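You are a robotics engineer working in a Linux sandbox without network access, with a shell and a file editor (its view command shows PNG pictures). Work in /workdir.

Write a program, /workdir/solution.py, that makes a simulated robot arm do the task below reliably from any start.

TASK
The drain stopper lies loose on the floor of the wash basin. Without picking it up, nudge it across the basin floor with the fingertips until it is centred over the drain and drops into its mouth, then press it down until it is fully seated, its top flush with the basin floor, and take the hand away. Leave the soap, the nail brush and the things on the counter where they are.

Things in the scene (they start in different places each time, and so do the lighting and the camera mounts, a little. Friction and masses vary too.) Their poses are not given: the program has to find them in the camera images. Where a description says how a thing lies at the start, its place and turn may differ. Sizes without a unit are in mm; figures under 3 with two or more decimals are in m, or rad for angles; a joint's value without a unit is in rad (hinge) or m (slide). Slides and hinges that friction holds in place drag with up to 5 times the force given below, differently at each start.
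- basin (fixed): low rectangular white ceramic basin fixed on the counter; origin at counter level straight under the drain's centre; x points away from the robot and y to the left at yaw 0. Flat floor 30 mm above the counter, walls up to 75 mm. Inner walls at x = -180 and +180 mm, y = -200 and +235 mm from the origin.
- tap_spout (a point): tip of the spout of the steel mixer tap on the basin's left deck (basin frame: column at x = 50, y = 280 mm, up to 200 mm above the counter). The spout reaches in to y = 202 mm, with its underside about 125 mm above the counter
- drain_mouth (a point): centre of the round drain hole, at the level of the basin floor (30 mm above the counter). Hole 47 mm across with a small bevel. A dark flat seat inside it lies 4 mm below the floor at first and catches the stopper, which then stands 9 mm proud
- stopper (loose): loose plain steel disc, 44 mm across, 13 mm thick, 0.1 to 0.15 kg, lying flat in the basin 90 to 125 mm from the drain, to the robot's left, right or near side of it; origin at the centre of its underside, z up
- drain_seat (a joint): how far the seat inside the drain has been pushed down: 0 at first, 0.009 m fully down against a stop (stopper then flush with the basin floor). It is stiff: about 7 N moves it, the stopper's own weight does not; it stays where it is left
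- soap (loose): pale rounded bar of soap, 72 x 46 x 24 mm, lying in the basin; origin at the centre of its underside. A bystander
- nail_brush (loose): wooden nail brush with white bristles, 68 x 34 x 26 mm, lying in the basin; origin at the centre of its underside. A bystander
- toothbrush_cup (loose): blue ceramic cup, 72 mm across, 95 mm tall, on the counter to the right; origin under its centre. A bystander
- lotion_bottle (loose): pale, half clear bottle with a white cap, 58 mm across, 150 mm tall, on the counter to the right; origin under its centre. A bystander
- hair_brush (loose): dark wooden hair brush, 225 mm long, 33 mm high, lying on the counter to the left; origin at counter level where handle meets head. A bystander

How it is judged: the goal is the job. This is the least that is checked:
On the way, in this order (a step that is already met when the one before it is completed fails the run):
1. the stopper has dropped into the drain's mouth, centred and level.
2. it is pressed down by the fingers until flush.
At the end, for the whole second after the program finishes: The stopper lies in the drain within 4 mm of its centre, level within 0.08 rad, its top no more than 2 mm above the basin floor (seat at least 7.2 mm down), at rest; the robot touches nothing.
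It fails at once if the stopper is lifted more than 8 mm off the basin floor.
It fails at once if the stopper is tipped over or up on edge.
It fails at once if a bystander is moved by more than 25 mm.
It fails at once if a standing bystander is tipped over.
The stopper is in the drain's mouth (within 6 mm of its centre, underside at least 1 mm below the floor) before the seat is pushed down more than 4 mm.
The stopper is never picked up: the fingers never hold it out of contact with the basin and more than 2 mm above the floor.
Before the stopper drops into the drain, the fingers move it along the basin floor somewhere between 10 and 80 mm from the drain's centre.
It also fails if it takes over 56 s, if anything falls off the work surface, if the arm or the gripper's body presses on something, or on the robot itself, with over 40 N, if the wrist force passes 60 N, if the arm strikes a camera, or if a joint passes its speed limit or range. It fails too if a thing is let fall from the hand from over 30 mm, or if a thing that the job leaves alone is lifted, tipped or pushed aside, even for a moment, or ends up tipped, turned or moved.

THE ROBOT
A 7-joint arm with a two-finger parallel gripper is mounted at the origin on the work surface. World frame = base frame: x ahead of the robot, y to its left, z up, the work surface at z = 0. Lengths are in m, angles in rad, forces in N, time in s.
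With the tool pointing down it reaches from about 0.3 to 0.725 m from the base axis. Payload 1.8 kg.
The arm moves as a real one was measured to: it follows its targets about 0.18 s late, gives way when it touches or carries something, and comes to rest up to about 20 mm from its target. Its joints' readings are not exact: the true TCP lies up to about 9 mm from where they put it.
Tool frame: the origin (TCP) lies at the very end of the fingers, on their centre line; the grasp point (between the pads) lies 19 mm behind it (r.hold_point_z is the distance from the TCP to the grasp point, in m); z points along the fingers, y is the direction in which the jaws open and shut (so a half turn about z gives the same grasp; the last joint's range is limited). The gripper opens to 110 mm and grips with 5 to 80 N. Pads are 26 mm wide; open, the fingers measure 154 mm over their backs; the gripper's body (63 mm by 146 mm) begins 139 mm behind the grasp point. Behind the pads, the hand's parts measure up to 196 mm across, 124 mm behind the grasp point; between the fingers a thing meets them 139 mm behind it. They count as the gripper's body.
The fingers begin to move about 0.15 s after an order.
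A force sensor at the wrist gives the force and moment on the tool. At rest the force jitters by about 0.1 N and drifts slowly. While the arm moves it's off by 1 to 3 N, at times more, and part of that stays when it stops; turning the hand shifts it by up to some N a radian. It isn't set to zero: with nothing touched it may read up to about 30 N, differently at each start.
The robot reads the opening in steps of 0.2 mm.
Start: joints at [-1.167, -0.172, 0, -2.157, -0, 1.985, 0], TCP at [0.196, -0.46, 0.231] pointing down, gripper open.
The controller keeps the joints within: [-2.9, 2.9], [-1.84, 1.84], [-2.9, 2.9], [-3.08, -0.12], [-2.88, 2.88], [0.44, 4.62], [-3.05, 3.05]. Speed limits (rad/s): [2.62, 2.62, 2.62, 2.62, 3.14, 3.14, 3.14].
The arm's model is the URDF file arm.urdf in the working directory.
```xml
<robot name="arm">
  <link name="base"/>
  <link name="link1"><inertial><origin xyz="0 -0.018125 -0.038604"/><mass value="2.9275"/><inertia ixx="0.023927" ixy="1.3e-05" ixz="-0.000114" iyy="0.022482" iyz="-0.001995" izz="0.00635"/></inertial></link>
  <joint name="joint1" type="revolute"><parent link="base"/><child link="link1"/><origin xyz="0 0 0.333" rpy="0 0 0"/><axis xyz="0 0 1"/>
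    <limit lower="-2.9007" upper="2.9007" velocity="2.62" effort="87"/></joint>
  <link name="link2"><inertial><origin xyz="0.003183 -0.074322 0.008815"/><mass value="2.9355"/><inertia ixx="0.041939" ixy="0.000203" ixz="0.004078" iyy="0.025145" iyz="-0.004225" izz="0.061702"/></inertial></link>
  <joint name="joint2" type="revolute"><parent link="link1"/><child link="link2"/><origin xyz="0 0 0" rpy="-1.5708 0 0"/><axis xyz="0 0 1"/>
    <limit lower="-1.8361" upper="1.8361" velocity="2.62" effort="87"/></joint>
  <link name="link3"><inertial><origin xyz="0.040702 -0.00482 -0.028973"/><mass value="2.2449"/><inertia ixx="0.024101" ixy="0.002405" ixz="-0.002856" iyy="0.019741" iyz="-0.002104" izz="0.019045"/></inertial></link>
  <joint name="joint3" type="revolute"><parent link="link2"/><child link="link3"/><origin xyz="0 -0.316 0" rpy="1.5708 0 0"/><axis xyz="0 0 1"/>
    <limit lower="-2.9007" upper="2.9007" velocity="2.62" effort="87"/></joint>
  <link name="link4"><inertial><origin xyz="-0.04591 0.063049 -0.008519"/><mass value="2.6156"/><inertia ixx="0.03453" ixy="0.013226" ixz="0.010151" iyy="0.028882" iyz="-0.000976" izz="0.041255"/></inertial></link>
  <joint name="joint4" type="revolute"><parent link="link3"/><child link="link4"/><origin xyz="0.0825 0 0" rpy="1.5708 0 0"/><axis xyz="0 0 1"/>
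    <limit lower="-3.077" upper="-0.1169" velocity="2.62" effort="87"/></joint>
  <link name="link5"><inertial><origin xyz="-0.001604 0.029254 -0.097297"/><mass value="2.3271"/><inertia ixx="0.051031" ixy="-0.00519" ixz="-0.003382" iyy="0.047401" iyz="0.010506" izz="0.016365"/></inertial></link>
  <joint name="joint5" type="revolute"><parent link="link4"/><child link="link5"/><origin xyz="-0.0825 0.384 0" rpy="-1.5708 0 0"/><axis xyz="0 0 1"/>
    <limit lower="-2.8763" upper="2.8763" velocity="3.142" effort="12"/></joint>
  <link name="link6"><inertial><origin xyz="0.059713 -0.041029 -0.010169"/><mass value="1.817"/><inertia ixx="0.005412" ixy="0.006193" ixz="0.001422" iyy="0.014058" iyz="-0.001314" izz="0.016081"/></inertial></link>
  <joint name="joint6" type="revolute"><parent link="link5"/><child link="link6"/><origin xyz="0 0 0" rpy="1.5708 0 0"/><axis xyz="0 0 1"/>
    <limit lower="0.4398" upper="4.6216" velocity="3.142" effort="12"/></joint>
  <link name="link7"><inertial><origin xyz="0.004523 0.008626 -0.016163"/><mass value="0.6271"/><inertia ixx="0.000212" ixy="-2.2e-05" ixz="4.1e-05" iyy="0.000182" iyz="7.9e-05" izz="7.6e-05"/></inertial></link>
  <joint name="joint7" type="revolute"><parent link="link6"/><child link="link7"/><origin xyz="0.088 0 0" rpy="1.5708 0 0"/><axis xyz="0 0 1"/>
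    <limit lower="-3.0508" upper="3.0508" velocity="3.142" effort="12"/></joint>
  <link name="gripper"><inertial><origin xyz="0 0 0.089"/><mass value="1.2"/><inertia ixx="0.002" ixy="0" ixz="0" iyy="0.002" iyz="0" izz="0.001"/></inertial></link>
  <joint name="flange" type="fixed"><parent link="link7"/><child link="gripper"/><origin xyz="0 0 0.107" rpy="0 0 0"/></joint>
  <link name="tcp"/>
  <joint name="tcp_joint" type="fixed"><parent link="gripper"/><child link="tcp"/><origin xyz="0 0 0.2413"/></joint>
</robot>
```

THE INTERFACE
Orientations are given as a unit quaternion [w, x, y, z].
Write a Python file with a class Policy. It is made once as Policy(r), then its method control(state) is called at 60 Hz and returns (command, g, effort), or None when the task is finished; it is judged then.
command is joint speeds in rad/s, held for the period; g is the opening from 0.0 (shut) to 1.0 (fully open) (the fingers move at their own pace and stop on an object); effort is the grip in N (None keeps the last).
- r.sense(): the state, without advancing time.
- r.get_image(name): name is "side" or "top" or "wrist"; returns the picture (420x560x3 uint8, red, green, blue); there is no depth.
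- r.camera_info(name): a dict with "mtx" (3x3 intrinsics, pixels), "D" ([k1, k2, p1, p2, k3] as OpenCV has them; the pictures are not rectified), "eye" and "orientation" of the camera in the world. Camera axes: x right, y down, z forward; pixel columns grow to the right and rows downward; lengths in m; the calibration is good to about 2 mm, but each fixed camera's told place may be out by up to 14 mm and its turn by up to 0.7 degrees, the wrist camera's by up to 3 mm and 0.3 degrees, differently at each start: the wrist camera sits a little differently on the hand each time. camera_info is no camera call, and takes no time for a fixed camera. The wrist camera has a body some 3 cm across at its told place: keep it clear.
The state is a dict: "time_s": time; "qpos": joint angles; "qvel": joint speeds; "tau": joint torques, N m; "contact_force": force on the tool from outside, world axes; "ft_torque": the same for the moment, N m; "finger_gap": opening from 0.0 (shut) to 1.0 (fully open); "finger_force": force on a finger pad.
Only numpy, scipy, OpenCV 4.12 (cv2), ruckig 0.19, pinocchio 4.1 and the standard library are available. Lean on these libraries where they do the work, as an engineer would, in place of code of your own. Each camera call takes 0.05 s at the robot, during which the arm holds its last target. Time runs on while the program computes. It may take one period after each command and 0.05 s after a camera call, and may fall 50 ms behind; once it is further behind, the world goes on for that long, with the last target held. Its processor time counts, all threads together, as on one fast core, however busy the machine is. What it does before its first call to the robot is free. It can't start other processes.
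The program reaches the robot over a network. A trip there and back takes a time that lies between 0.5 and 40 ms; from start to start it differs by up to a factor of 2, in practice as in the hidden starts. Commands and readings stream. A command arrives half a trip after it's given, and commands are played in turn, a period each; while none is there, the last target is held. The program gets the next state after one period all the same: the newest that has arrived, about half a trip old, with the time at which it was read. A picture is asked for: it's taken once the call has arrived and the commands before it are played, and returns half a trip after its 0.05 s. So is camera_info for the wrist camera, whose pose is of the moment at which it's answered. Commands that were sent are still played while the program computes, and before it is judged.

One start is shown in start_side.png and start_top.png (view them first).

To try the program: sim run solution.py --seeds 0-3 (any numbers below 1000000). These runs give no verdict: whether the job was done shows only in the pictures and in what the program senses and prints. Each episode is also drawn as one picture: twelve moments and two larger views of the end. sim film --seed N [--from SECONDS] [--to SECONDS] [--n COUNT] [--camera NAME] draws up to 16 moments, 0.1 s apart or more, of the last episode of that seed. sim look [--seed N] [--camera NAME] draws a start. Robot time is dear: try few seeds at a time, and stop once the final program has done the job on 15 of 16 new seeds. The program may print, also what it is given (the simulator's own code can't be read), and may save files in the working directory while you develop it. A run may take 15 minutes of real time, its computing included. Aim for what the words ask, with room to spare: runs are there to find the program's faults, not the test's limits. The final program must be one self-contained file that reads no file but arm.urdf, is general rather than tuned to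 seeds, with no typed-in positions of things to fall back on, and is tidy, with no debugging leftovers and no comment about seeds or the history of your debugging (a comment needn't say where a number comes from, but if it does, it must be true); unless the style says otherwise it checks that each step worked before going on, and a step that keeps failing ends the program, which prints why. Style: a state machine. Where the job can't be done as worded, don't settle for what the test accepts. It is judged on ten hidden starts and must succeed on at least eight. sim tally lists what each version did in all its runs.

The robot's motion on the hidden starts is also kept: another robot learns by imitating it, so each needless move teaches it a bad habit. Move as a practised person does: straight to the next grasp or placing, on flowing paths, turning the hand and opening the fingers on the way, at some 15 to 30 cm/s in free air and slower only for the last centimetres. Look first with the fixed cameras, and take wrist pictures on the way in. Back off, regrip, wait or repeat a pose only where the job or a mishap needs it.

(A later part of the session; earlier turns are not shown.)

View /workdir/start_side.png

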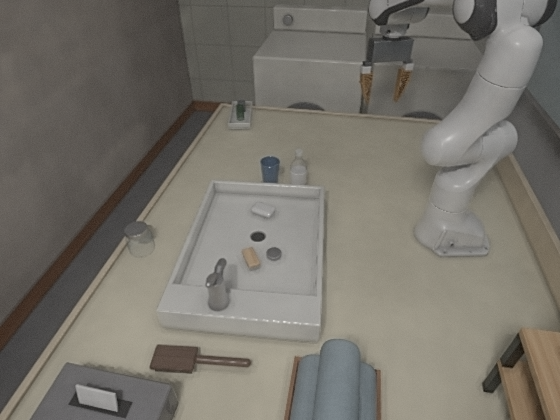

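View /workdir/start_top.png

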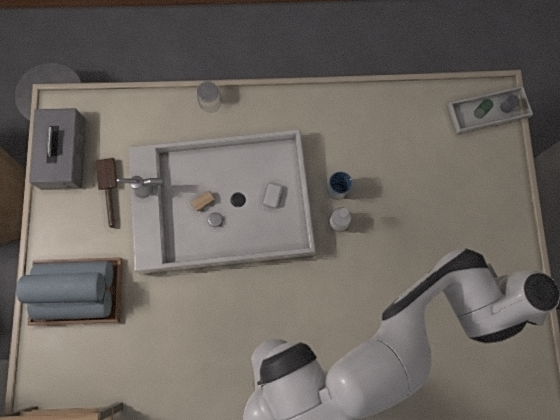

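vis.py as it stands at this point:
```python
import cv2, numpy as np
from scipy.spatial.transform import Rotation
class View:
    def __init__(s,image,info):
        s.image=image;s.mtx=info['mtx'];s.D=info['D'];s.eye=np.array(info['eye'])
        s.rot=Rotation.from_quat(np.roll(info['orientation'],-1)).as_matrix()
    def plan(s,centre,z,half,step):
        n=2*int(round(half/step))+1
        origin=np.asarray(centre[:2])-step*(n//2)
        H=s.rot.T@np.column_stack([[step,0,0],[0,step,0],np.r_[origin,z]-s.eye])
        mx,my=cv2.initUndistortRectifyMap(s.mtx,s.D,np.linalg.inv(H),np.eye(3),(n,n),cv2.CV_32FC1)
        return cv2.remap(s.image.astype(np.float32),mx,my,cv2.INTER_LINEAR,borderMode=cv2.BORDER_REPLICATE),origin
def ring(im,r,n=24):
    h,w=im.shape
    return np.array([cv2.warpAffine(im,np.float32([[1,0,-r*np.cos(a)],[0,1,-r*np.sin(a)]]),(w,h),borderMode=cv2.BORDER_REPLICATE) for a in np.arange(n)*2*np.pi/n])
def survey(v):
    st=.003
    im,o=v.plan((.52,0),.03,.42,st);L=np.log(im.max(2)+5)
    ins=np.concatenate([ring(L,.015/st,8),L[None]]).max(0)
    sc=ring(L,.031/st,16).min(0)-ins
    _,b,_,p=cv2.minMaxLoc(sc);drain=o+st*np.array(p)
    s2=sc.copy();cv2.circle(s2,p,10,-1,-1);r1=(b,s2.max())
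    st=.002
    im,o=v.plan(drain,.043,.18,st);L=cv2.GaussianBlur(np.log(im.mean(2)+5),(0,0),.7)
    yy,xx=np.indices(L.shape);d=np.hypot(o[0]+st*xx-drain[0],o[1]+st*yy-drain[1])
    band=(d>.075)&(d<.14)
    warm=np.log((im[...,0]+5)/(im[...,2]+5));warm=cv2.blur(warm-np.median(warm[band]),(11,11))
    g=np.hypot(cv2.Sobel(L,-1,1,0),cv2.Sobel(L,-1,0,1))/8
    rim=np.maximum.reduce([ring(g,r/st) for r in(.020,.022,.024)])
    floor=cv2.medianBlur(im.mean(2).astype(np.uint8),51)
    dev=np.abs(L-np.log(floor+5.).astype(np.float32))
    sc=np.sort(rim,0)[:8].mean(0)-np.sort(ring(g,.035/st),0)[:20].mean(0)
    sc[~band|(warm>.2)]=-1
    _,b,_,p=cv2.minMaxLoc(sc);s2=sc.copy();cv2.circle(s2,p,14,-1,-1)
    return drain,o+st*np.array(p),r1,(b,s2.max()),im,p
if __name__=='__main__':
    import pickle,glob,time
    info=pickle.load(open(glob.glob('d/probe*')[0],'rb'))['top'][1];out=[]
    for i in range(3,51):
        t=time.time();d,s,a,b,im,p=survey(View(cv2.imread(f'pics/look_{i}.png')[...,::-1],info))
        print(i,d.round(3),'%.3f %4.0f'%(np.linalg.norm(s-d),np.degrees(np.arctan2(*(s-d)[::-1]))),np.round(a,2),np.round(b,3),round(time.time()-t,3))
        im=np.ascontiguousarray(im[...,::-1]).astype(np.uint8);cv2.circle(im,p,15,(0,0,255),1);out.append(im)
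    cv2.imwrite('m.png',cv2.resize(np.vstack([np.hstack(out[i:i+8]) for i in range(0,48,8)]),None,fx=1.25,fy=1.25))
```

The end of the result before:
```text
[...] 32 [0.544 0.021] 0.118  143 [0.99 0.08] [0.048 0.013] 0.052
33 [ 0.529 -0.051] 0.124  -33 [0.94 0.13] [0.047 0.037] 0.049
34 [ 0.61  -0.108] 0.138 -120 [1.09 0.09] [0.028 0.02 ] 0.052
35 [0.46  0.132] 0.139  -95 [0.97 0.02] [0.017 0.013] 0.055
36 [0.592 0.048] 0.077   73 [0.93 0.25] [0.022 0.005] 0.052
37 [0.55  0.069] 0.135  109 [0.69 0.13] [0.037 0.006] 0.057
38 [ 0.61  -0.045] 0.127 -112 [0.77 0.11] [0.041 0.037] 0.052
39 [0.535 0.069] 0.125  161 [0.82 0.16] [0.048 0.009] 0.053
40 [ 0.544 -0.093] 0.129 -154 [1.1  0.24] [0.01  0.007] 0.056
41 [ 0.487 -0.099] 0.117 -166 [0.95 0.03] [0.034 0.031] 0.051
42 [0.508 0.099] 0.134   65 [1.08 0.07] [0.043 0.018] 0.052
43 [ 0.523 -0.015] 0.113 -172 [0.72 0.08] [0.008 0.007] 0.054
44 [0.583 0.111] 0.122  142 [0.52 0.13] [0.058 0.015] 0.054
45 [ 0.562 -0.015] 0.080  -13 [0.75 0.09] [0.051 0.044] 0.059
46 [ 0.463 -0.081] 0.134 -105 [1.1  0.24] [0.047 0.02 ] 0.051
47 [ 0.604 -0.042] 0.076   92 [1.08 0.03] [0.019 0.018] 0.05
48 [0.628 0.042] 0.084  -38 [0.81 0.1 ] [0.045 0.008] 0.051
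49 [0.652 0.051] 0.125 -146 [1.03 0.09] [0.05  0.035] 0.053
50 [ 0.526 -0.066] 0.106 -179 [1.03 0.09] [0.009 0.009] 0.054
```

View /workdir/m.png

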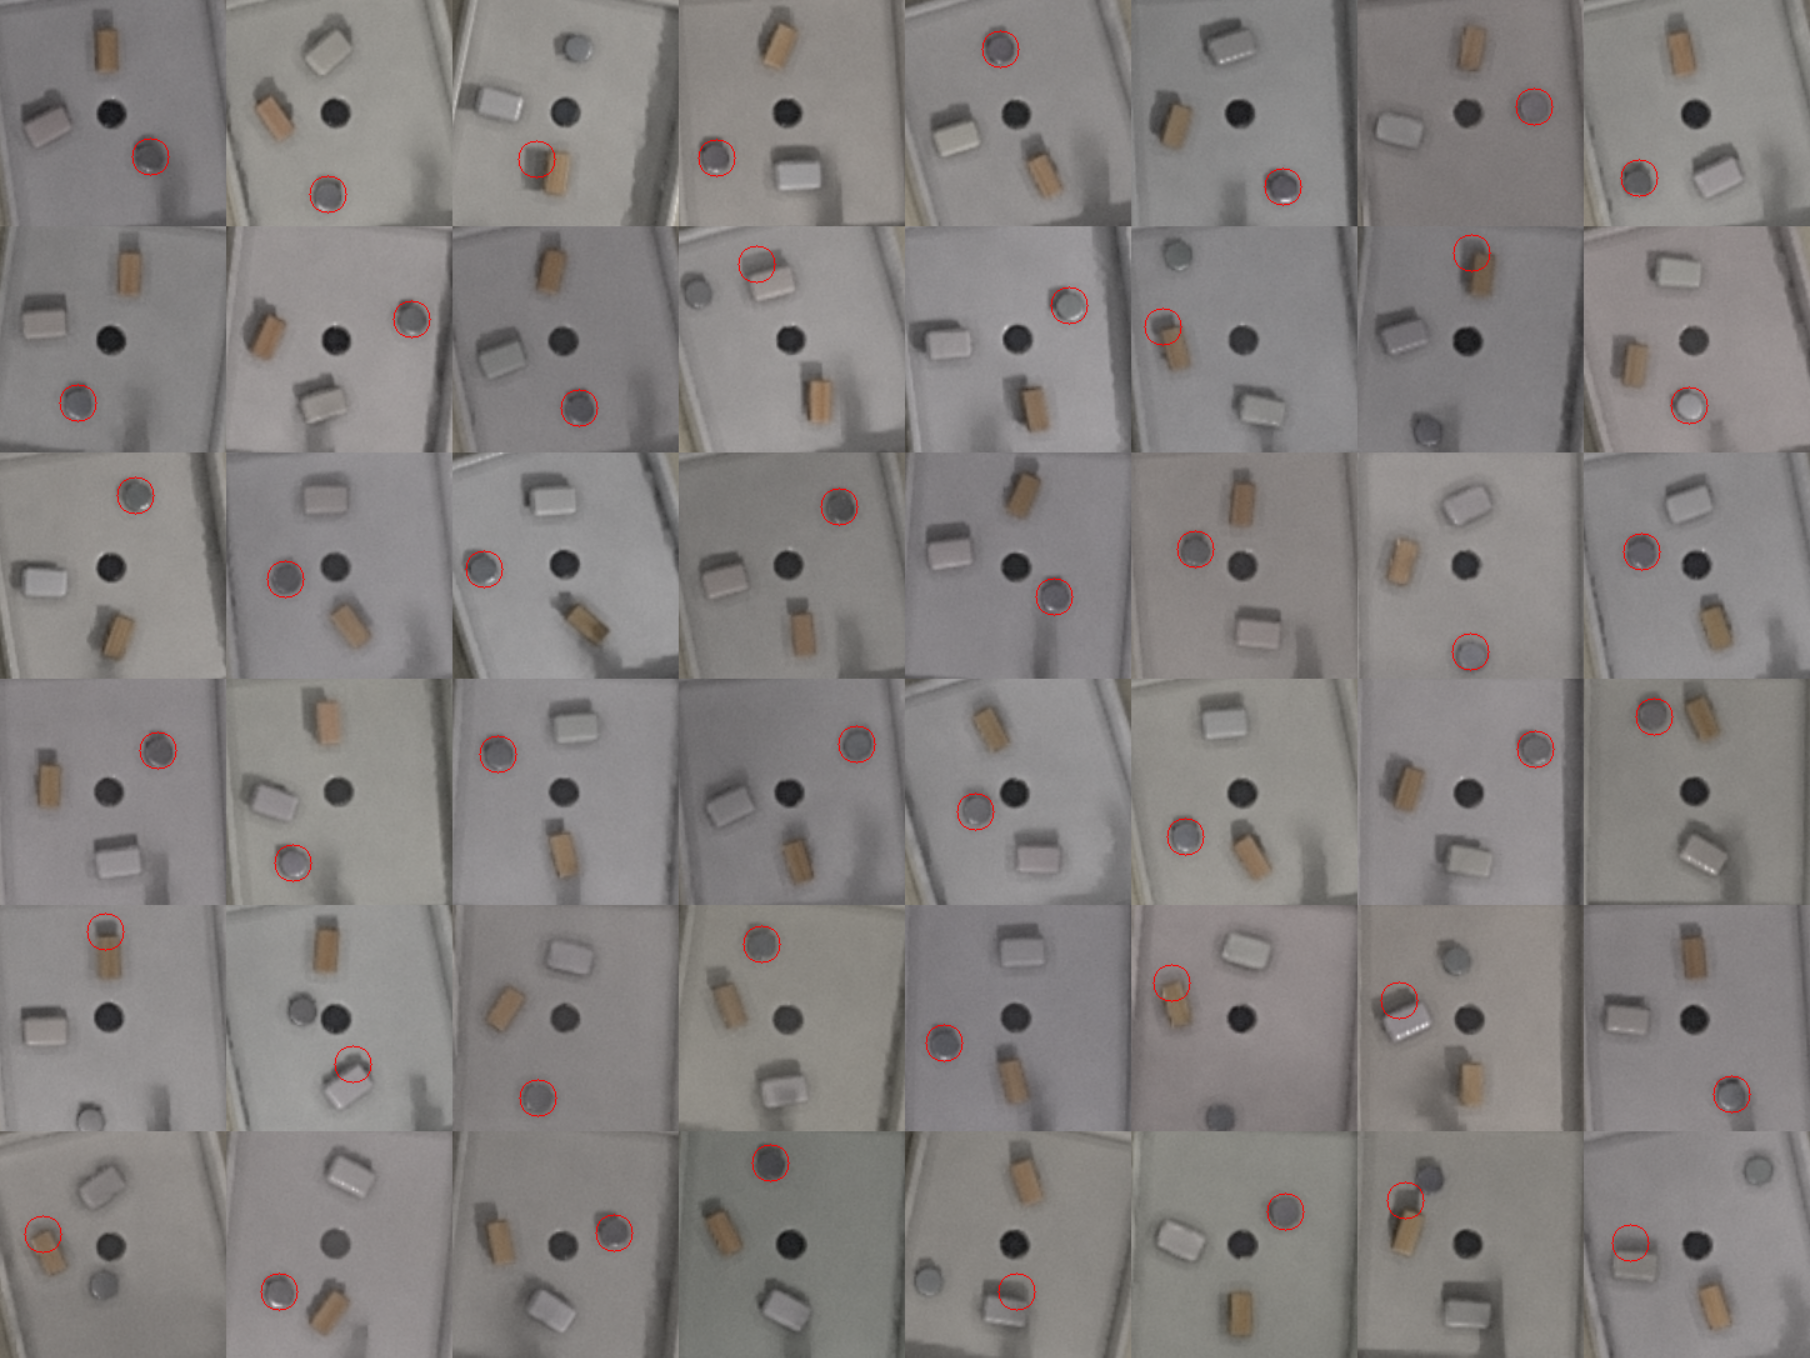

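```bash
cd /workdir; time (for s in $(seq 48 143); do sim look --seed $s --camera top >/dev/null; done)
cat > vis2.py <<'E'
from vis import *
def rot2(a): return np.array([[np.cos(a),-np.sin(a)],[np.sin(a),np.cos(a)]])
def edge_field(im,soft,blur=.8):
    L=cv2.GaussianBlur(np.log(im.mean(2)+5),(0,0),blur)
    gx,gy=cv2.Sobel(L,-1,1,0)/8,cv2.Sobel(L,-1,0,1)/8
    n=gx*gx+gy*gy+soft**2
    return (gx*gx-gy*gy)/n,2*gx*gy/n
def box_distance(p,half,corner):
    d=np.abs(p)-np.asarray(half)+corner
    return np.linalg.norm(np.maximum(d,0),axis=-1)+np.minimum(d.max(-1),0)-corner
def match(field,step,half,corner,yaw=0,w=.002):
    n=int(np.hypot(*half)/step)+3
    p=np.stack(np.meshgrid(*[np.arange(-n,n+1)*step]*2),-1)
    d=box_distance(p@rot2(yaw),half,corner)
    a=2*np.arctan2(*np.gradient(d));k=np.exp(-.5*(d/w)**2);k/=k.sum()
    return cv2.filter2D(field[0],-1,k*np.cos(a))+cv2.filter2D(field[1],-1,k*np.sin(a))
def survey(v):
    st=.003
    im,o=v.plan((.52,0),.03,.42,st);L=np.log(im.max(2)+5)
    ins=np.concatenate([ring(L,.015/st,8),L[None]]).max(0)
    sc=cv2.GaussianBlur(ring(L,.031/st,16).mean(0)*.0+np.sort(ring(L,.031/st,16),0)[2]-ins,(0,0),1)
    _,b,_,p=cv2.minMaxLoc(sc);drain=o+st*np.array(p)
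    s2=sc.copy();cv2.circle(s2,p,10,-1,-1);r1=(b,s2.max())
    st=.002
    im,o=v.plan(drain,.075,.33,st);F=edge_field(im,.015)
    P=np.stack(np.meshgrid(*[np.arange(-165,166)*st]*2),-1)
    yaws=np.arange(-.7,.7,.01);ys=[]
    t=np.linspace(-.16,.16,60)
    for y in yaws:
        al=F[0]*np.cos(2*y)+F[1]*np.sin(2*y);tot=0
        for ax,c in((0,-.18),(0,.18),(1,-.2),(1,.235)):
            q=np.zeros((12,60,2));q[...,ax]=(c+np.sign(c)*np.linspace(-.004,.018,12))[:,None];q[...,1-ax]=t
            q=np.rint(q@rot2(y).T/st+165).astype(int);tot+=al[q[...,1],q[...,0]].mean(1).__mul__(1-2*ax).max()
        ys.append(tot)
    yaw=yaws[np.argmax(ys)]
    ins=-box_distance(P@rot2(yaw)-[0,.0175],(.18,.2175),0)
    im,o=v.plan(drain,.054,.33,st)
    warm=np.log((im[...,0]+5)/(im[...,2]+5));warm=cv2.blur(warm-np.median(warm[ins>.02]),(3,3))
    n,lab,stt,_=cv2.connectedComponentsWithStats(((warm>.2)&(ins>.005)).astype(np.uint8))
    pts=P[lab==1+stt[1:,4].argmax()];bc=pts.mean(0);e=np.linalg.eigh(np.cov(pts.T))[1][:,1];by=np.arctan2(e[1],e[0])
    bd=box_distance((P-bc)@rot2(by),(.034,.017),.003)
    im,o=v.plan(drain,.048,.33,st);F=edge_field(im,.015)
    an=np.arange(18)*np.pi/18
    S=np.array([match(F,st,(.036,.023),.008,a) for a in an]);S[:,(ins<.022)|(bd<.02)|(np.linalg.norm(P,axis=-1)<.04)]=-1
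    k,i,j=np.unravel_index(S.argmax(),S.shape);sc_,sy=P[i,j],an[k]
    sd=box_distance((P-sc_)@rot2(sy),(.036,.023),.008)
    rs=(S.max(),S[:,sd>.015].max())
    im,o=v.plan(drain,.041,.33,st);F=edge_field(im,.015)
    C=match(F,st,(.022,.022),.022);C[(ins<.02)|(bd<.016)|(np.linalg.norm(P,axis=-1)<.025)]=-1
    s=P.reshape(-1,2)[C.argmax()];rc=(C.max(),C[np.linalg.norm(P-s,axis=-1)>.02].max())
    im=np.ascontiguousarray(im[...,::-1]).astype(np.uint8)
    im[abs(ins)<.001]=(255,0,0);im[abs(sd-.004)<.001]=(0,255,0);im[abs(bd-.004)<.001]=(0,255,255);im[abs(np.linalg.norm(P-s,axis=-1)-.027)<.001]=(0,0,255)
    u=s/np.linalg.norm(s);line=np.linspace(0*s,s+u*.03,50)
    cl=min(box_distance((line-sc_)@rot2(sy),(.036,.023),.008).min(),box_distance((line-bc)@rot2(by),(.034,.017),.003).min())-.022
    return drain,yaw,s,r1,rs,rc,cl,im[40:-40,50:-50],(sc_,sy,bc,by)
if __name__=='__main__':
    import pickle,glob,time
    info=pickle.load(open(glob.glob('d/probe*')[0],'rb'))['top'][1];out=[];R={}
    for seed in range(144):
        i={0:4,1:5,2:3}.get(seed,seed+3)
        t=time.time();d,yaw,s,a,b,c,cl,im,ob=survey(View(cv2.imread(f'pics/look_{i}.png')[...,::-1],info))
        print(seed,d.round(2),'yaw %.2f d %.3f'%(yaw,np.linalg.norm(s)),(s@rot2(yaw)*1000).round(),'clr %.0f'%(cl*1000),np.round(a,2),np.round(b,2),np.round(c,2))
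        cv2.putText(im,str(seed),(5,20),0,.6,(255,255,255),2);out.append(im)
    for k in range(3):cv2.imwrite(f'm{k}.png',np.vstack([np.hstack(out[i:i+8]) for i in range(48*k,48*k+48,8)]))
E
python3 vis2.py
```

View /workdir/m1.png

```text
0 [0.49 0.03] yaw -0.23 d 0.129 [-41. 122.] clr 39 [0.92 0.19] [0.67 0.49] [0.67 0.43]
1 [0.45 0.1 ] yaw 0.20 d 0.158 [-158.    6.] clr -35 [0.69 0.07] [0.62 0.44] [0.55 0.52]
2 [ 0.53 -0.01] yaw -0.15 d 0.082 [44. 69.] clr 44 [0.92 0.13] [0.64 0.56] [0.59 0.38]
3 [0.6  0.04] yaw -0.08 d 0.140 [-129.   54.] clr 39 [0.87 0.15] [0.78 0.61] [0.62 0.47]
4 [ 0.58 -0.01] yaw -0.29 d 0.101 [   3. -101.] clr 46 [0.84 0.11] [0.7  0.52] [0.62 0.47]
5 [0.6  0.06] yaw -0.05 d 0.128 [ 52. 117.] clr 55 [0.93 0.18] [0.63 0.43] [0.64 0.38]
6 [0.54 0.08] yaw -0.11 d 0.104 [104.   5.] clr 45 [ 0.65 -0.  ] [0.69 0.37] [0.62 0.48]
7 [ 0.53 -0.06] yaw -0.23 d 0.151 [-118.   93.] clr 37 [0.91 0.19] [0.69 0.58] [0.6  0.51]
8 [0.47 0.07] yaw 0.15 d 0.122 [-39. 115.] clr 46 [0.98 0.1 ] [0.66 0.53] [0.6  0.52]
9 [0.58 0.05] yaw 0.12 d 0.122 [114. -44.] clr 46 [0.91 0.16] [0.6  0.58] [0.58 0.44]
10 [ 0.61 -0.04] yaw -0.22 d 0.102 [ -2. 102.] clr 42 [0.74 0.16] [0.67 0.55] [0.58 0.41]
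11 [ 0.57 -0.11] yaw -0.28 d 0.167 [-127. -107.] clr 9 [0.82 0.07] [0.63 0.54] [0.7  0.55]
12 [0.46 0.12] yaw -0.12 d 0.099 [ 90. -42.] clr 53 [0.8  0.05] [0.63 0.48] [0.55 0.47]
13 [0.58 0.05] yaw -0.14 d 0.179 [ -91. -154.] clr 49 [0.65 0.1 ] [0.6  0.43] [0.56 0.47]
14 [ 0.67 -0.09] yaw 0.13 d 0.156 [-54. 146.] clr 31 [ 0.92 -0.01] [0.62 0.47] [0.55 0.41]
15 [0.53 0.02] yaw -0.27 d 0.109 [-40. 101.] clr 57 [0.65 0.02] [0.67 0.44] [0.71 0.47]
16 [0.45 0.04] yaw -0.15 d 0.125 [  54. -113.] clr 51 [0.89 0.19] [0.67 0.44] [0.65 0.46]
17 [ 0.6  -0.14] yaw -0.13 d 0.085 [-84.  11.] clr 39 [0.71 0.2 ] [0.64 0.48] [0.73 0.4 ]
18 [0.57 0.12] yaw -0.33 d 0.138 [-132.  -39.] clr 41 [0.77 0.13] [0.63 0.57] [0.71 0.4 ]
19 [ 0.45 -0.  ] yaw -0.21 d 0.125 [ 98. -77.] clr 45 [0.77 0.22] [0.64 0.58] [0.67 0.4 ]
20 [0.51 0.05] yaw 0.08 d 0.072 [63. 35.] clr 47 [0.86 0.1 ] [0.69 0.6 ] [0.58 0.4 ]
21 [ 0.55 -0.02] yaw -0.09 d 0.080 [-76. -25.] clr 36 [0.69 0.15] [0.6  0.45] [0.63 0.41]
22 [0.61 0.02] yaw -0.02 d 0.150 [  3. 150.] clr 42 [0.77 0.05] [0.65 0.35] [0.6  0.46]
23 [ 0.57 -0.06] yaw -0.20 d 0.093 [-88. -30.] clr 35 [0.8  0.13] [0.69 0.54] [0.62 0.48]
24 [0.51 0.07] yaw -0.05 d 0.105 [ 80. -68.] clr 63 [0.7  0.18] [0.66 0.52] [0.58 0.43]
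25 [ 0.6  -0.01] yaw -0.08 d 0.137 [-81. 110.] clr 15 [0.68 0.06] [0.64 0.46] [0.53 0.44]
26 [ 0.6 -0. ] yaw 0.07 d 0.117 [-108.  -47.] clr 41 [0.74 0.11] [0.62 0.54] [0.58 0.44]
27 [ 0.53 -0.13] yaw -0.12 d 0.126 [112. -59.] clr 37 [0.77 0.07] [0.66 0.46] [0.75 0.43]
28 [ 0.53 -0.02] yaw -0.31 d 0.069 [-68.  10.] clr 54 [0.89 0.07] [0.58 0.48] [0.59 0.48]
29 [0.54 0.02] yaw -0.20 d 0.117 [-104.   52.] clr 26 [0.82 0.06] [0.66 0.6 ] [0.57 0.43]
30 [ 0.53 -0.05] yaw 0.00 d 0.123 [106. -62.] clr 60 [0.79 0.1 ] [0.6  0.44] [0.57 0.48]
31 [ 0.61 -0.11] yaw 0.03 d 0.139 [ -74. -118.] clr 21 [0.87 0.07] [0.67 0.63] [0.68 0.47]
32 [0.46 0.13] yaw -0.09 d 0.173 [-45. 167.] clr 43 [0.83 0.04] [0.68 0.57] [0.63 0.44]
33 [0.59 0.05] yaw -0.20 d 0.061 [-57. -22.] clr 49 [0.78 0.17] [0.64 0.46] [0.65 0.43]
34 [0.55 0.07] yaw 0.06 d 0.138 [-38. 133.] clr 43 [0.59 0.08] [0.63 0.35] [0.58 0.43]
35 [ 0.61 -0.04] yaw 0.15 d 0.130 [ -64. -114.] clr 44 [0.61 0.14] [0.62 0.61] [0.59 0.45]
36 [0.54 0.07] yaw 0.02 d 0.124 [-117.   40.] clr 35 [0.68 0.16] [0.64 0.53] [0.64 0.38]
37 [ 0.54 -0.09] yaw 0.08 d 0.166 [-25. 165.] clr 56 [0.87 0.2 ] [0.74 0.5 ] [0.71 0.47]
38 [ 0.49 -0.1 ] yaw 0.00 d 0.090 [-20. -88.] clr 40 [0.72 0.05] [0.71 0.64] [0.59 0.46]
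39 [0.51 0.1 ] yaw -0.07 d 0.139 [ 49. 130.] clr 44 [0.87 0.07] [0.61 0.44] [0.58 0.45]
40 [ 0.52 -0.01] yaw -0.24 d 0.064 [-28.  57.] clr 41 [0.65 0.05] [0.63 0.4 ] [0.58 0.46]
41 [0.58 0.11] yaw 0.11 d 0.122 [-80.  91.] clr 23 [0.45 0.11] [0.68 0.41] [0.57 0.43]
42 [ 0.56 -0.01] yaw 0.13 d 0.080 [ 72. -36.] clr 57 [0.63 0.11] [0.72 0.61] [0.55 0.52]
43 [ 0.46 -0.08] yaw 0.08 d 0.129 [ -44. -121.] clr 54 [0.88 0.18] [0.74 0.47] [0.68 0.49]
44 [ 0.6  -0.04] yaw 0.22 d 0.152 [-121.   93.] clr 34 [0.9  0.11] [0.63 0.6 ] [0.63 0.47]
45 [0.63 0.04] yaw 0.07 d 0.086 [ 64. -57.] clr 43 [0.7  0.08] [0.73 0.42] [0.69 0.49]
46 [0.65 0.05] yaw 0.05 d 0.126 [ -69. -105.] clr 22 [0.84 0.11] [0.65 0.51] [0.58 0.52]
47 [ 0.53 -0.07] yaw -0.22 d 0.148 [117. -91.] clr 45 [0.87 0.06] [0.61 0.46] [0.69 0.41]
48 [ 0.55 -0.04] yaw -0.02 d 0.073 [-25. -69.] clr 57 [0.81 0.12] [0.63 0.49] [0.65 0.52]
49 [0.48 0.08] yaw -0.03 d 0.137 [-22. 135.] clr 64 [0.77 0.06] [0.58 0.53] [0.55 0.4 ]
50 [0.59 0.17] yaw 0.17 d 0.081 [-80. -15.] clr 43 [0.91 0.09] [0.74 0.56] [0.63 0.46]
51 [ 0.54 -0.13] yaw -0.15 d 0.158 [-94. 127.] clr -0 [0.7  0.09] [0.7  0.38] [0.64 0.48]
52 [0.52 0.03] yaw -0.17 d 0.130 [110. -70.] clr 52 [0.9  0.07] [0.64 0.51] [0.66 0.47]
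53 [0.54 0.19] yaw 0.26 d 0.158 [ 105. -117.] clr 64 [0.95 0.2 ] [0.66 0.44] [0.58 0.46]
54 [ 0.6  -0.06] yaw 0.06 d 0.094 [ 73. -60.] clr 50 [0.63 0.06] [0.66 0.52] [0.58 0.5 ]
55 [0.57 0.09] yaw -0.15 d 0.106 [-100.  -35.] clr 37 [0.76 0.16] [0.59 0.56] [0.63 0.46]
56 [0.6  0.04] yaw 0.08 d 0.147 [-72. 128.] clr 28 [0.88 0.11] [0.63 0.58] [0.59 0.42]
57 [0.5  0.04] yaw -0.12 d 0.131 [  43. -124.] clr 58 [0.8  0.08] [0.63 0.5 ] [0.66 0.49]
58 [0.48 0.04] yaw -0.28 d 0.150 [ -6. 150.] clr 34 [0.61 0.02] [0.69 0.41] [0.53 0.43]
59 [0.55 0.02] yaw -0.03 d 0.127 [ -75. -102.] clr 44 [0.83 0.09] [0.68 0.49] [0.66 0.45]
60 [ 0.48 -0.14] yaw 0.13 d 0.103 [-78. -69.] clr 22 [0.65 0.08] [0.68 0.57] [0.69 0.41]
61 [0.48 0.01] yaw 0.05 d 0.109 [-61. -91.] clr 37 [0.86 0.09] [0.69 0.53] [0.62 0.44]
62 [ 0.48 -0.01] yaw -0.05 d 0.118 [ 71. -95.] clr 44 [0.87 0.05] [0.7  0.48] [0.72 0.41]
63 [0.57 0.05] yaw 0.06 d 0.094 [-21.  91.] clr 59 [0.61 0.12] [0.64 0.38] [0.66 0.44]
64 [0.53 0.  ] yaw -0.12 d 0.132 [-110.   73.] clr 18 [0.87 0.11] [0.57 0.46] [0.62 0.37]
65 [ 0.56 -0.09] yaw -0.19 d 0.102 [-87.  52.] clr 34 [ 0.69 -0.01] [0.7  0.35] [0.62 0.55]
66 [0.61 0.07] yaw -0.03 d 0.199 [-78. 184.] clr 37 [0.85 0.03] [0.63 0.45] [0.65 0.41]
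67 [ 0.47 -0.12] yaw -0.11 d 0.053 [51. 14.] clr 45 [0.77 0.14] [0.68 0.42] [0.65 0.45]
68 [0.48 0.06] yaw -0.04 d 0.126 [ -3. 126.] clr 45 [0.68 0.07] [0.66 0.42] [0.57 0.4 ]
69 [0.57 0.01] yaw 0.04 d 0.123 [-103.   66.] clr 31 [0.65 0.08] [0.6  0.56] [0.6  0.49]
70 [0.57 0.06] yaw 0.19 d 0.141 [ -87. -112.] clr 19 [0.66 0.14] [0.54 0.43] [0.63 0.4 ]
71 [0.56 0.02] yaw 0.01 d 0.145 [-77. 123.] clr 26 [0.45 0.08] [0.64 0.49] [0.56 0.44]
72 [ 0.55 -0.01] yaw -0.26 d 0.058 [-33.  47.] clr 21 [0.66 0.05] [0.65 0.54] [0.57 0.42]
73 [0.56 0.05] yaw 0.10 d 0.134 [-114.  -71.] clr 39 [0.77 0.02] [0.69 0.38] [0.59 0.53]
74 [0.59 0.03] yaw 0.04 d 0.148 [  34. -143.] clr 42 [0.8  0.05] [0.71 0.45] [0.65 0.46]
75 [0.45 0.01] yaw 0.03 d 0.095 [-11.  94.] clr 42 [0.89 0.1 ] [0.69 0.61] [0.63 0.42]
76 [0.5  0.14] yaw 0.10 d 0.074 [ 65. -37.] clr 49 [0.84 0.2 ] [0.64 0.44] [0.59 0.39]
77 [ 0.57 -0.06] yaw -0.15 d 0.092 [-57.  72.] clr 22 [0.88 0.14] [0.57 0.51] [0.67 0.42]
78 [0.66 0.  ] yaw 0.12 d 0.100 [ 23. -97.] clr 62 [0.8  0.14] [0.58 0.48] [0.64 0.38]
79 [ 0.6  -0.15] yaw -0.29 d 0.112 [ -28. -109.] clr 61 [0.58 0.08] [0.6  0.38] [0.65 0.41]
80 [ 0.58 -0.07] yaw -0.07 d 0.121 [-73.  97.] clr 4 [0.8 0.1] [0.66 0.58] [0.59 0.48]
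81 [0.53 0.06] yaw 0.03 d 0.102 [-102.    1.] clr 40 [0.65 0.14] [0.64 0.44] [0.6  0.43]
82 [0.51 0.01] yaw 0.15 d 0.058 [52. 24.] clr 49 [0.61 0.04] [0.6  0.42] [0.55 0.43]
83 [ 0.62 -0.17] yaw -0.15 d 0.088 [-80.  36.] clr 43 [0.59 0.07] [0.62 0.52] [0.66 0.49]
84 [0.59 0.18] yaw 0.13 d 0.092 [-76.  52.] clr 33 [0.69 0.13] [0.57 0.48] [0.61 0.38]
85 [0.52 0.01] yaw 0.01 d 0.067 [62. 25.] clr 53 [0.65 0.2 ] [0.57 0.38] [0.78 0.44]
86 [ 0.48 -0.12] yaw -0.07 d 0.107 [  33. -102.] clr 46 [0.59 0.09] [0.69 0.63] [0.63 0.46]
87 [0.54 0.14] yaw 0.00 d 0.138 [ -52. -128.] clr 44 [0.89 0.07] [0.67 0.65] [0.67 0.5 ]
88 [0.6  0.01] yaw 0.01 d 0.156 [-105. -115.] clr 27 [0.9  0.17] [0.69 0.58] [0.71 0.44]
89 [ 0.5  -0.03] yaw -0.27 d 0.138 [ -95. -101.] clr 20 [0.87 0.07] [0.78 0.53] [0.65 0.56]
90 [0.46 0.08] yaw -0.03 d 0.113 [-71.  88.] clr 11 [0.64 0.07] [0.64 0.49] [0.56 0.41]
91 [ 0.61 -0.01] yaw -0.11 d 0.106 [105.  16.] clr 59 [0.87 0.09] [0.67 0.56] [0.59 0.53]
92 [ 0.62 -0.15] yaw -0.04 d 0.087 [-57.  66.] clr 12 [0.71 0.06] [0.69 0.46] [0.63 0.52]
93 [0.55 0.09] yaw -0.04 d 0.134 [ -90. -100.] clr 20 [0.69 0.11] [0.66 0.6 ] [0.58 0.42]
94 [0.54 0.08] yaw -0.16 d 0.156 [  73. -138.] clr 59 [0.91 0.2 ] [0.69 0.41] [0.62 0.48]
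95 [0.56 0.08] yaw -0.05 d 0.097 [54. 81.] clr 47 [0.56 0.16] [0.65 0.41] [0.63 0.39]
96 [0.53 0.09] yaw -0.03 d 0.138 [  38. -133.] clr 61 [0.74 0.23] [0.64 0.49] [0.71 0.38]
97 [0.64 0.14] yaw 0.29 d 0.178 [ 41. 173.] clr 53 [0.67 0.08] [0.63 0.44] [0.51 0.42]
98 [ 0.56 -0.02] yaw -0.09 d 0.152 [-111. -104.] clr 11 [0.64 0.1 ] [0.66 0.44] [0.51 0.46]
99 [ 0.51 -0.06] yaw 0.19 d 0.143 [ 96. 106.] clr 48 [0.77 0.14] [0.72 0.53] [0.67 0.45]
100 [0.54 0.08] yaw -0.22 d 0.099 [-37.  92.] clr 50 [0.59 0.11] [0.64 0.38] [0.64 0.37]
101 [ 0.6  -0.04] yaw -0.07 d 0.118 [-80.  87.] clr 18 [0.92 0.15] [0.66 0.5 ] [0.62 0.43]
102 [ 0.49 -0.06] yaw -0.09 d 0.156 [ 30. 153.] clr 37 [0.73 0.07] [0.55 0.46] [0.59 0.37]
103 [0.57 0.  ] yaw 0.15 d 0.134 [-130.  -33.] clr -18 [0.93 0.11] [0.5 0.5] [0.6  0.53]
104 [0.57 0.01] yaw -0.18 d 0.079 [-4. 79.] clr 47 [0.79 0.13] [0.61 0.48] [0.67 0.42]
105 [0.62 0.04] yaw -0.06 d 0.121 [-98.  70.] clr 27 [0.79 0.1 ] [0.66 0.51] [0.63 0.43]
106 [ 0.52 -0.12] yaw -0.08 d 0.169 [ 41. 164.] clr 30 [0.91 0.01] [0.67 0.47] [0.65 0.4 ]
107 [ 0.5  -0.08] yaw 0.08 d 0.146 [ -20. -145.] clr 55 [ 0.69 -0.01] [0.63 0.39] [0.73 0.45]
108 [ 0.48 -0.04] yaw -0.14 d 0.097 [ 23. -94.] clr 61 [0.77 0.02] [0.63 0.45] [0.67 0.46]
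109 [0.58 0.06] yaw -0.03 d 0.129 [ -32. -125.] clr 49 [0.88 0.07] [0.57 0.52] [0.61 0.44]
110 [0.48 0.08] yaw -0.04 d 0.097 [84. 47.] clr 43 [0.9  0.23] [0.67 0.45] [0.65 0.39]
111 [ 0.61 -0.11] yaw 0.11 d 0.144 [ -87. -115.] clr 13 [0.87 0.12] [0.68 0.54] [0.69 0.52]
112 [0.5  0.13] yaw -0.28 d 0.083 [-1. 83.] clr 34 [0.91 0.11] [0.68 0.51] [0.57 0.53]
113 [ 0.6  -0.05] yaw -0.03 d 0.128 [-128.    6.] clr 48 [0.75 0.17] [0.62 0.52] [0.69 0.43]
114 [ 0.56 -0.16] yaw 0.05 d 0.150 [-101.  111.] clr 44 [0.81 0.01] [0.66 0.6 ] [0.6  0.47]
115 [0.58 0.07] yaw 0.10 d 0.082 [-67. -48.] clr 27 [0.87 0.23] [0.64 0.51] [0.66 0.41]
116 [0.56 0.19] yaw 0.24 d 0.070 [-66.  24.] clr 47 [0.55 0.06] [0.62 0.42] [0.63 0.41]
117 [ 0.53 -0.  ] yaw -0.08 d 0.095 [ 77. -56.] clr 67 [0.89 0.03] [0.57 0.54] [0.68 0.53]
118 [ 0.58 -0.05] yaw -0.17 d 0.110 [-107.  -28.] clr 55 [0.81 0.16] [0.68 0.56] [0.61 0.49]
119 [0.51 0.04] yaw -0.28 d 0.157 [  88. -131.] clr 63 [0.95 0.16] [0.64 0.44] [0.63 0.41]
120 [ 0.64 -0.1 ] yaw 0.10 d 0.159 [-64. 145.] clr 39 [0.91 0.18] [0.65 0.6 ] [0.63 0.41]
121 [ 0.56 -0.13] yaw 0.03 d 0.116 [-90. -73.] clr 19 [0.56 0.17] [0.68 0.46] [0.73 0.41]
122 [ 0.57 -0.08] yaw -0.14 d 0.120 [-92.  78.] clr 47 [0.6  0.15] [0.63 0.5 ] [0.61 0.37]
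123 [ 0.59 -0.16] yaw -0.15 d 0.110 [  12. -109.] clr 34 [0.9  0.14] [0.68 0.65] [0.72 0.4 ]
124 [ 0.62 -0.04] yaw -0.01 d 0.134 [-128.  -41.] clr 35 [0.87 0.15] [0.62 0.43] [0.6  0.42]
125 [ 0.57 -0.1 ] yaw -0.14 d 0.075 [-60. -45.] clr 25 [0.63 0.08] [0.63 0.52] [0.57 0.43]
126 [0.44 0.13] yaw 0.20 d 0.188 [-62. 178.] clr 54 [0.82 0.21] [0.68 0.5 ] [0.64 0.44]
127 [0.54 0.03] yaw 0.18 d 0.124 [102.  71.] clr 39 [0.62 0.03] [0.62 0.44] [0.7  0.41]
128 [0.49 0.11] yaw -0.09 d 0.087 [ 45. -74.] clr 41 [0.78 0.11] [0.63 0.39] [0.61 0.41]
129 [ 0.48 -0.16] yaw 0.12 d 0.106 [ 64. -84.] clr 42 [0.85 0.15] [0.63 0.48] [0.63 0.38]
130 [ 0.48 -0.11] yaw -0.08 d 0.072 [72.  2.] clr 51 [0.83 0.03] [0.65 0.49] [0.61 0.48]
131 [ 0.55 -0.05] yaw -0.28 d 0.160 [ -84. -136.] clr 40 [0.93 0.19] [0.6  0.49] [0.77 0.45]
132 [0.5  0.05] yaw 0.17 d 0.120 [73. 95.] clr 45 [0.83 0.1 ] [0.61 0.41] [0.62 0.43]
133 [0.53 0.05] yaw -0.08 d 0.173 [-86. 150.] clr 42 [0.63 0.08] [0.63 0.57] [0.59 0.45]
134 [ 0.51 -0.01] yaw 0.16 d 0.116 [ -15. -115.] clr 45 [0.65 0.16] [0.63 0.61] [0.64 0.4 ]
135 [ 0.64 -0.07] yaw 0.21 d 0.144 [-110.  -93.] clr 20 [0.72 0.11] [0.61 0.52] [0.67 0.34]
136 [ 0.6  -0.06] yaw -0.09 d 0.120 [ 11. 119.] clr 50 [0.79 0.09] [0.64 0.48] [0.6  0.43]
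137 [0.6  0.07] yaw 0.03 d 0.148 [-109. -101.] clr 18 [0.8  0.17] [0.65 0.46] [0.6  0.46]
138 [0.59 0.16] yaw 0.19 d 0.095 [59. 74.] clr 49 [0.59 0.1 ] [0.56 0.36] [0.58 0.42]
139 [ 0.56 -0.03] yaw -0.22 d 0.054 [-51.  17.] clr 48 [0.59 0.12] [0.67 0.44] [0.64 0.5 ]
140 [0.56 0.16] yaw -0.05 d 0.132 [106. -79.] clr 68 [0.81 0.1 ] [0.67 0.44] [0.59 0.43]
141 [0.55 0.1 ] yaw -0.26 d 0.146 [-113.   92.] clr 28 [0.99 0.12] [0.68 0.52] [0.6  0.47]
142 [ 0.63 -0.06] yaw 0.18 d 0.106 [-64. -84.] clr 45 [0.74 0.08] [0.61 0.51] [0.53 0.52]
143 [0.55 0.15] yaw 0.06 d 0.114 [-114.    9.] clr 43 [0.7  0.11] [0.68 0.39] [0.65 0.42]

real	2m35.442s
user	0m2.757s
sys	0m0.719s
```

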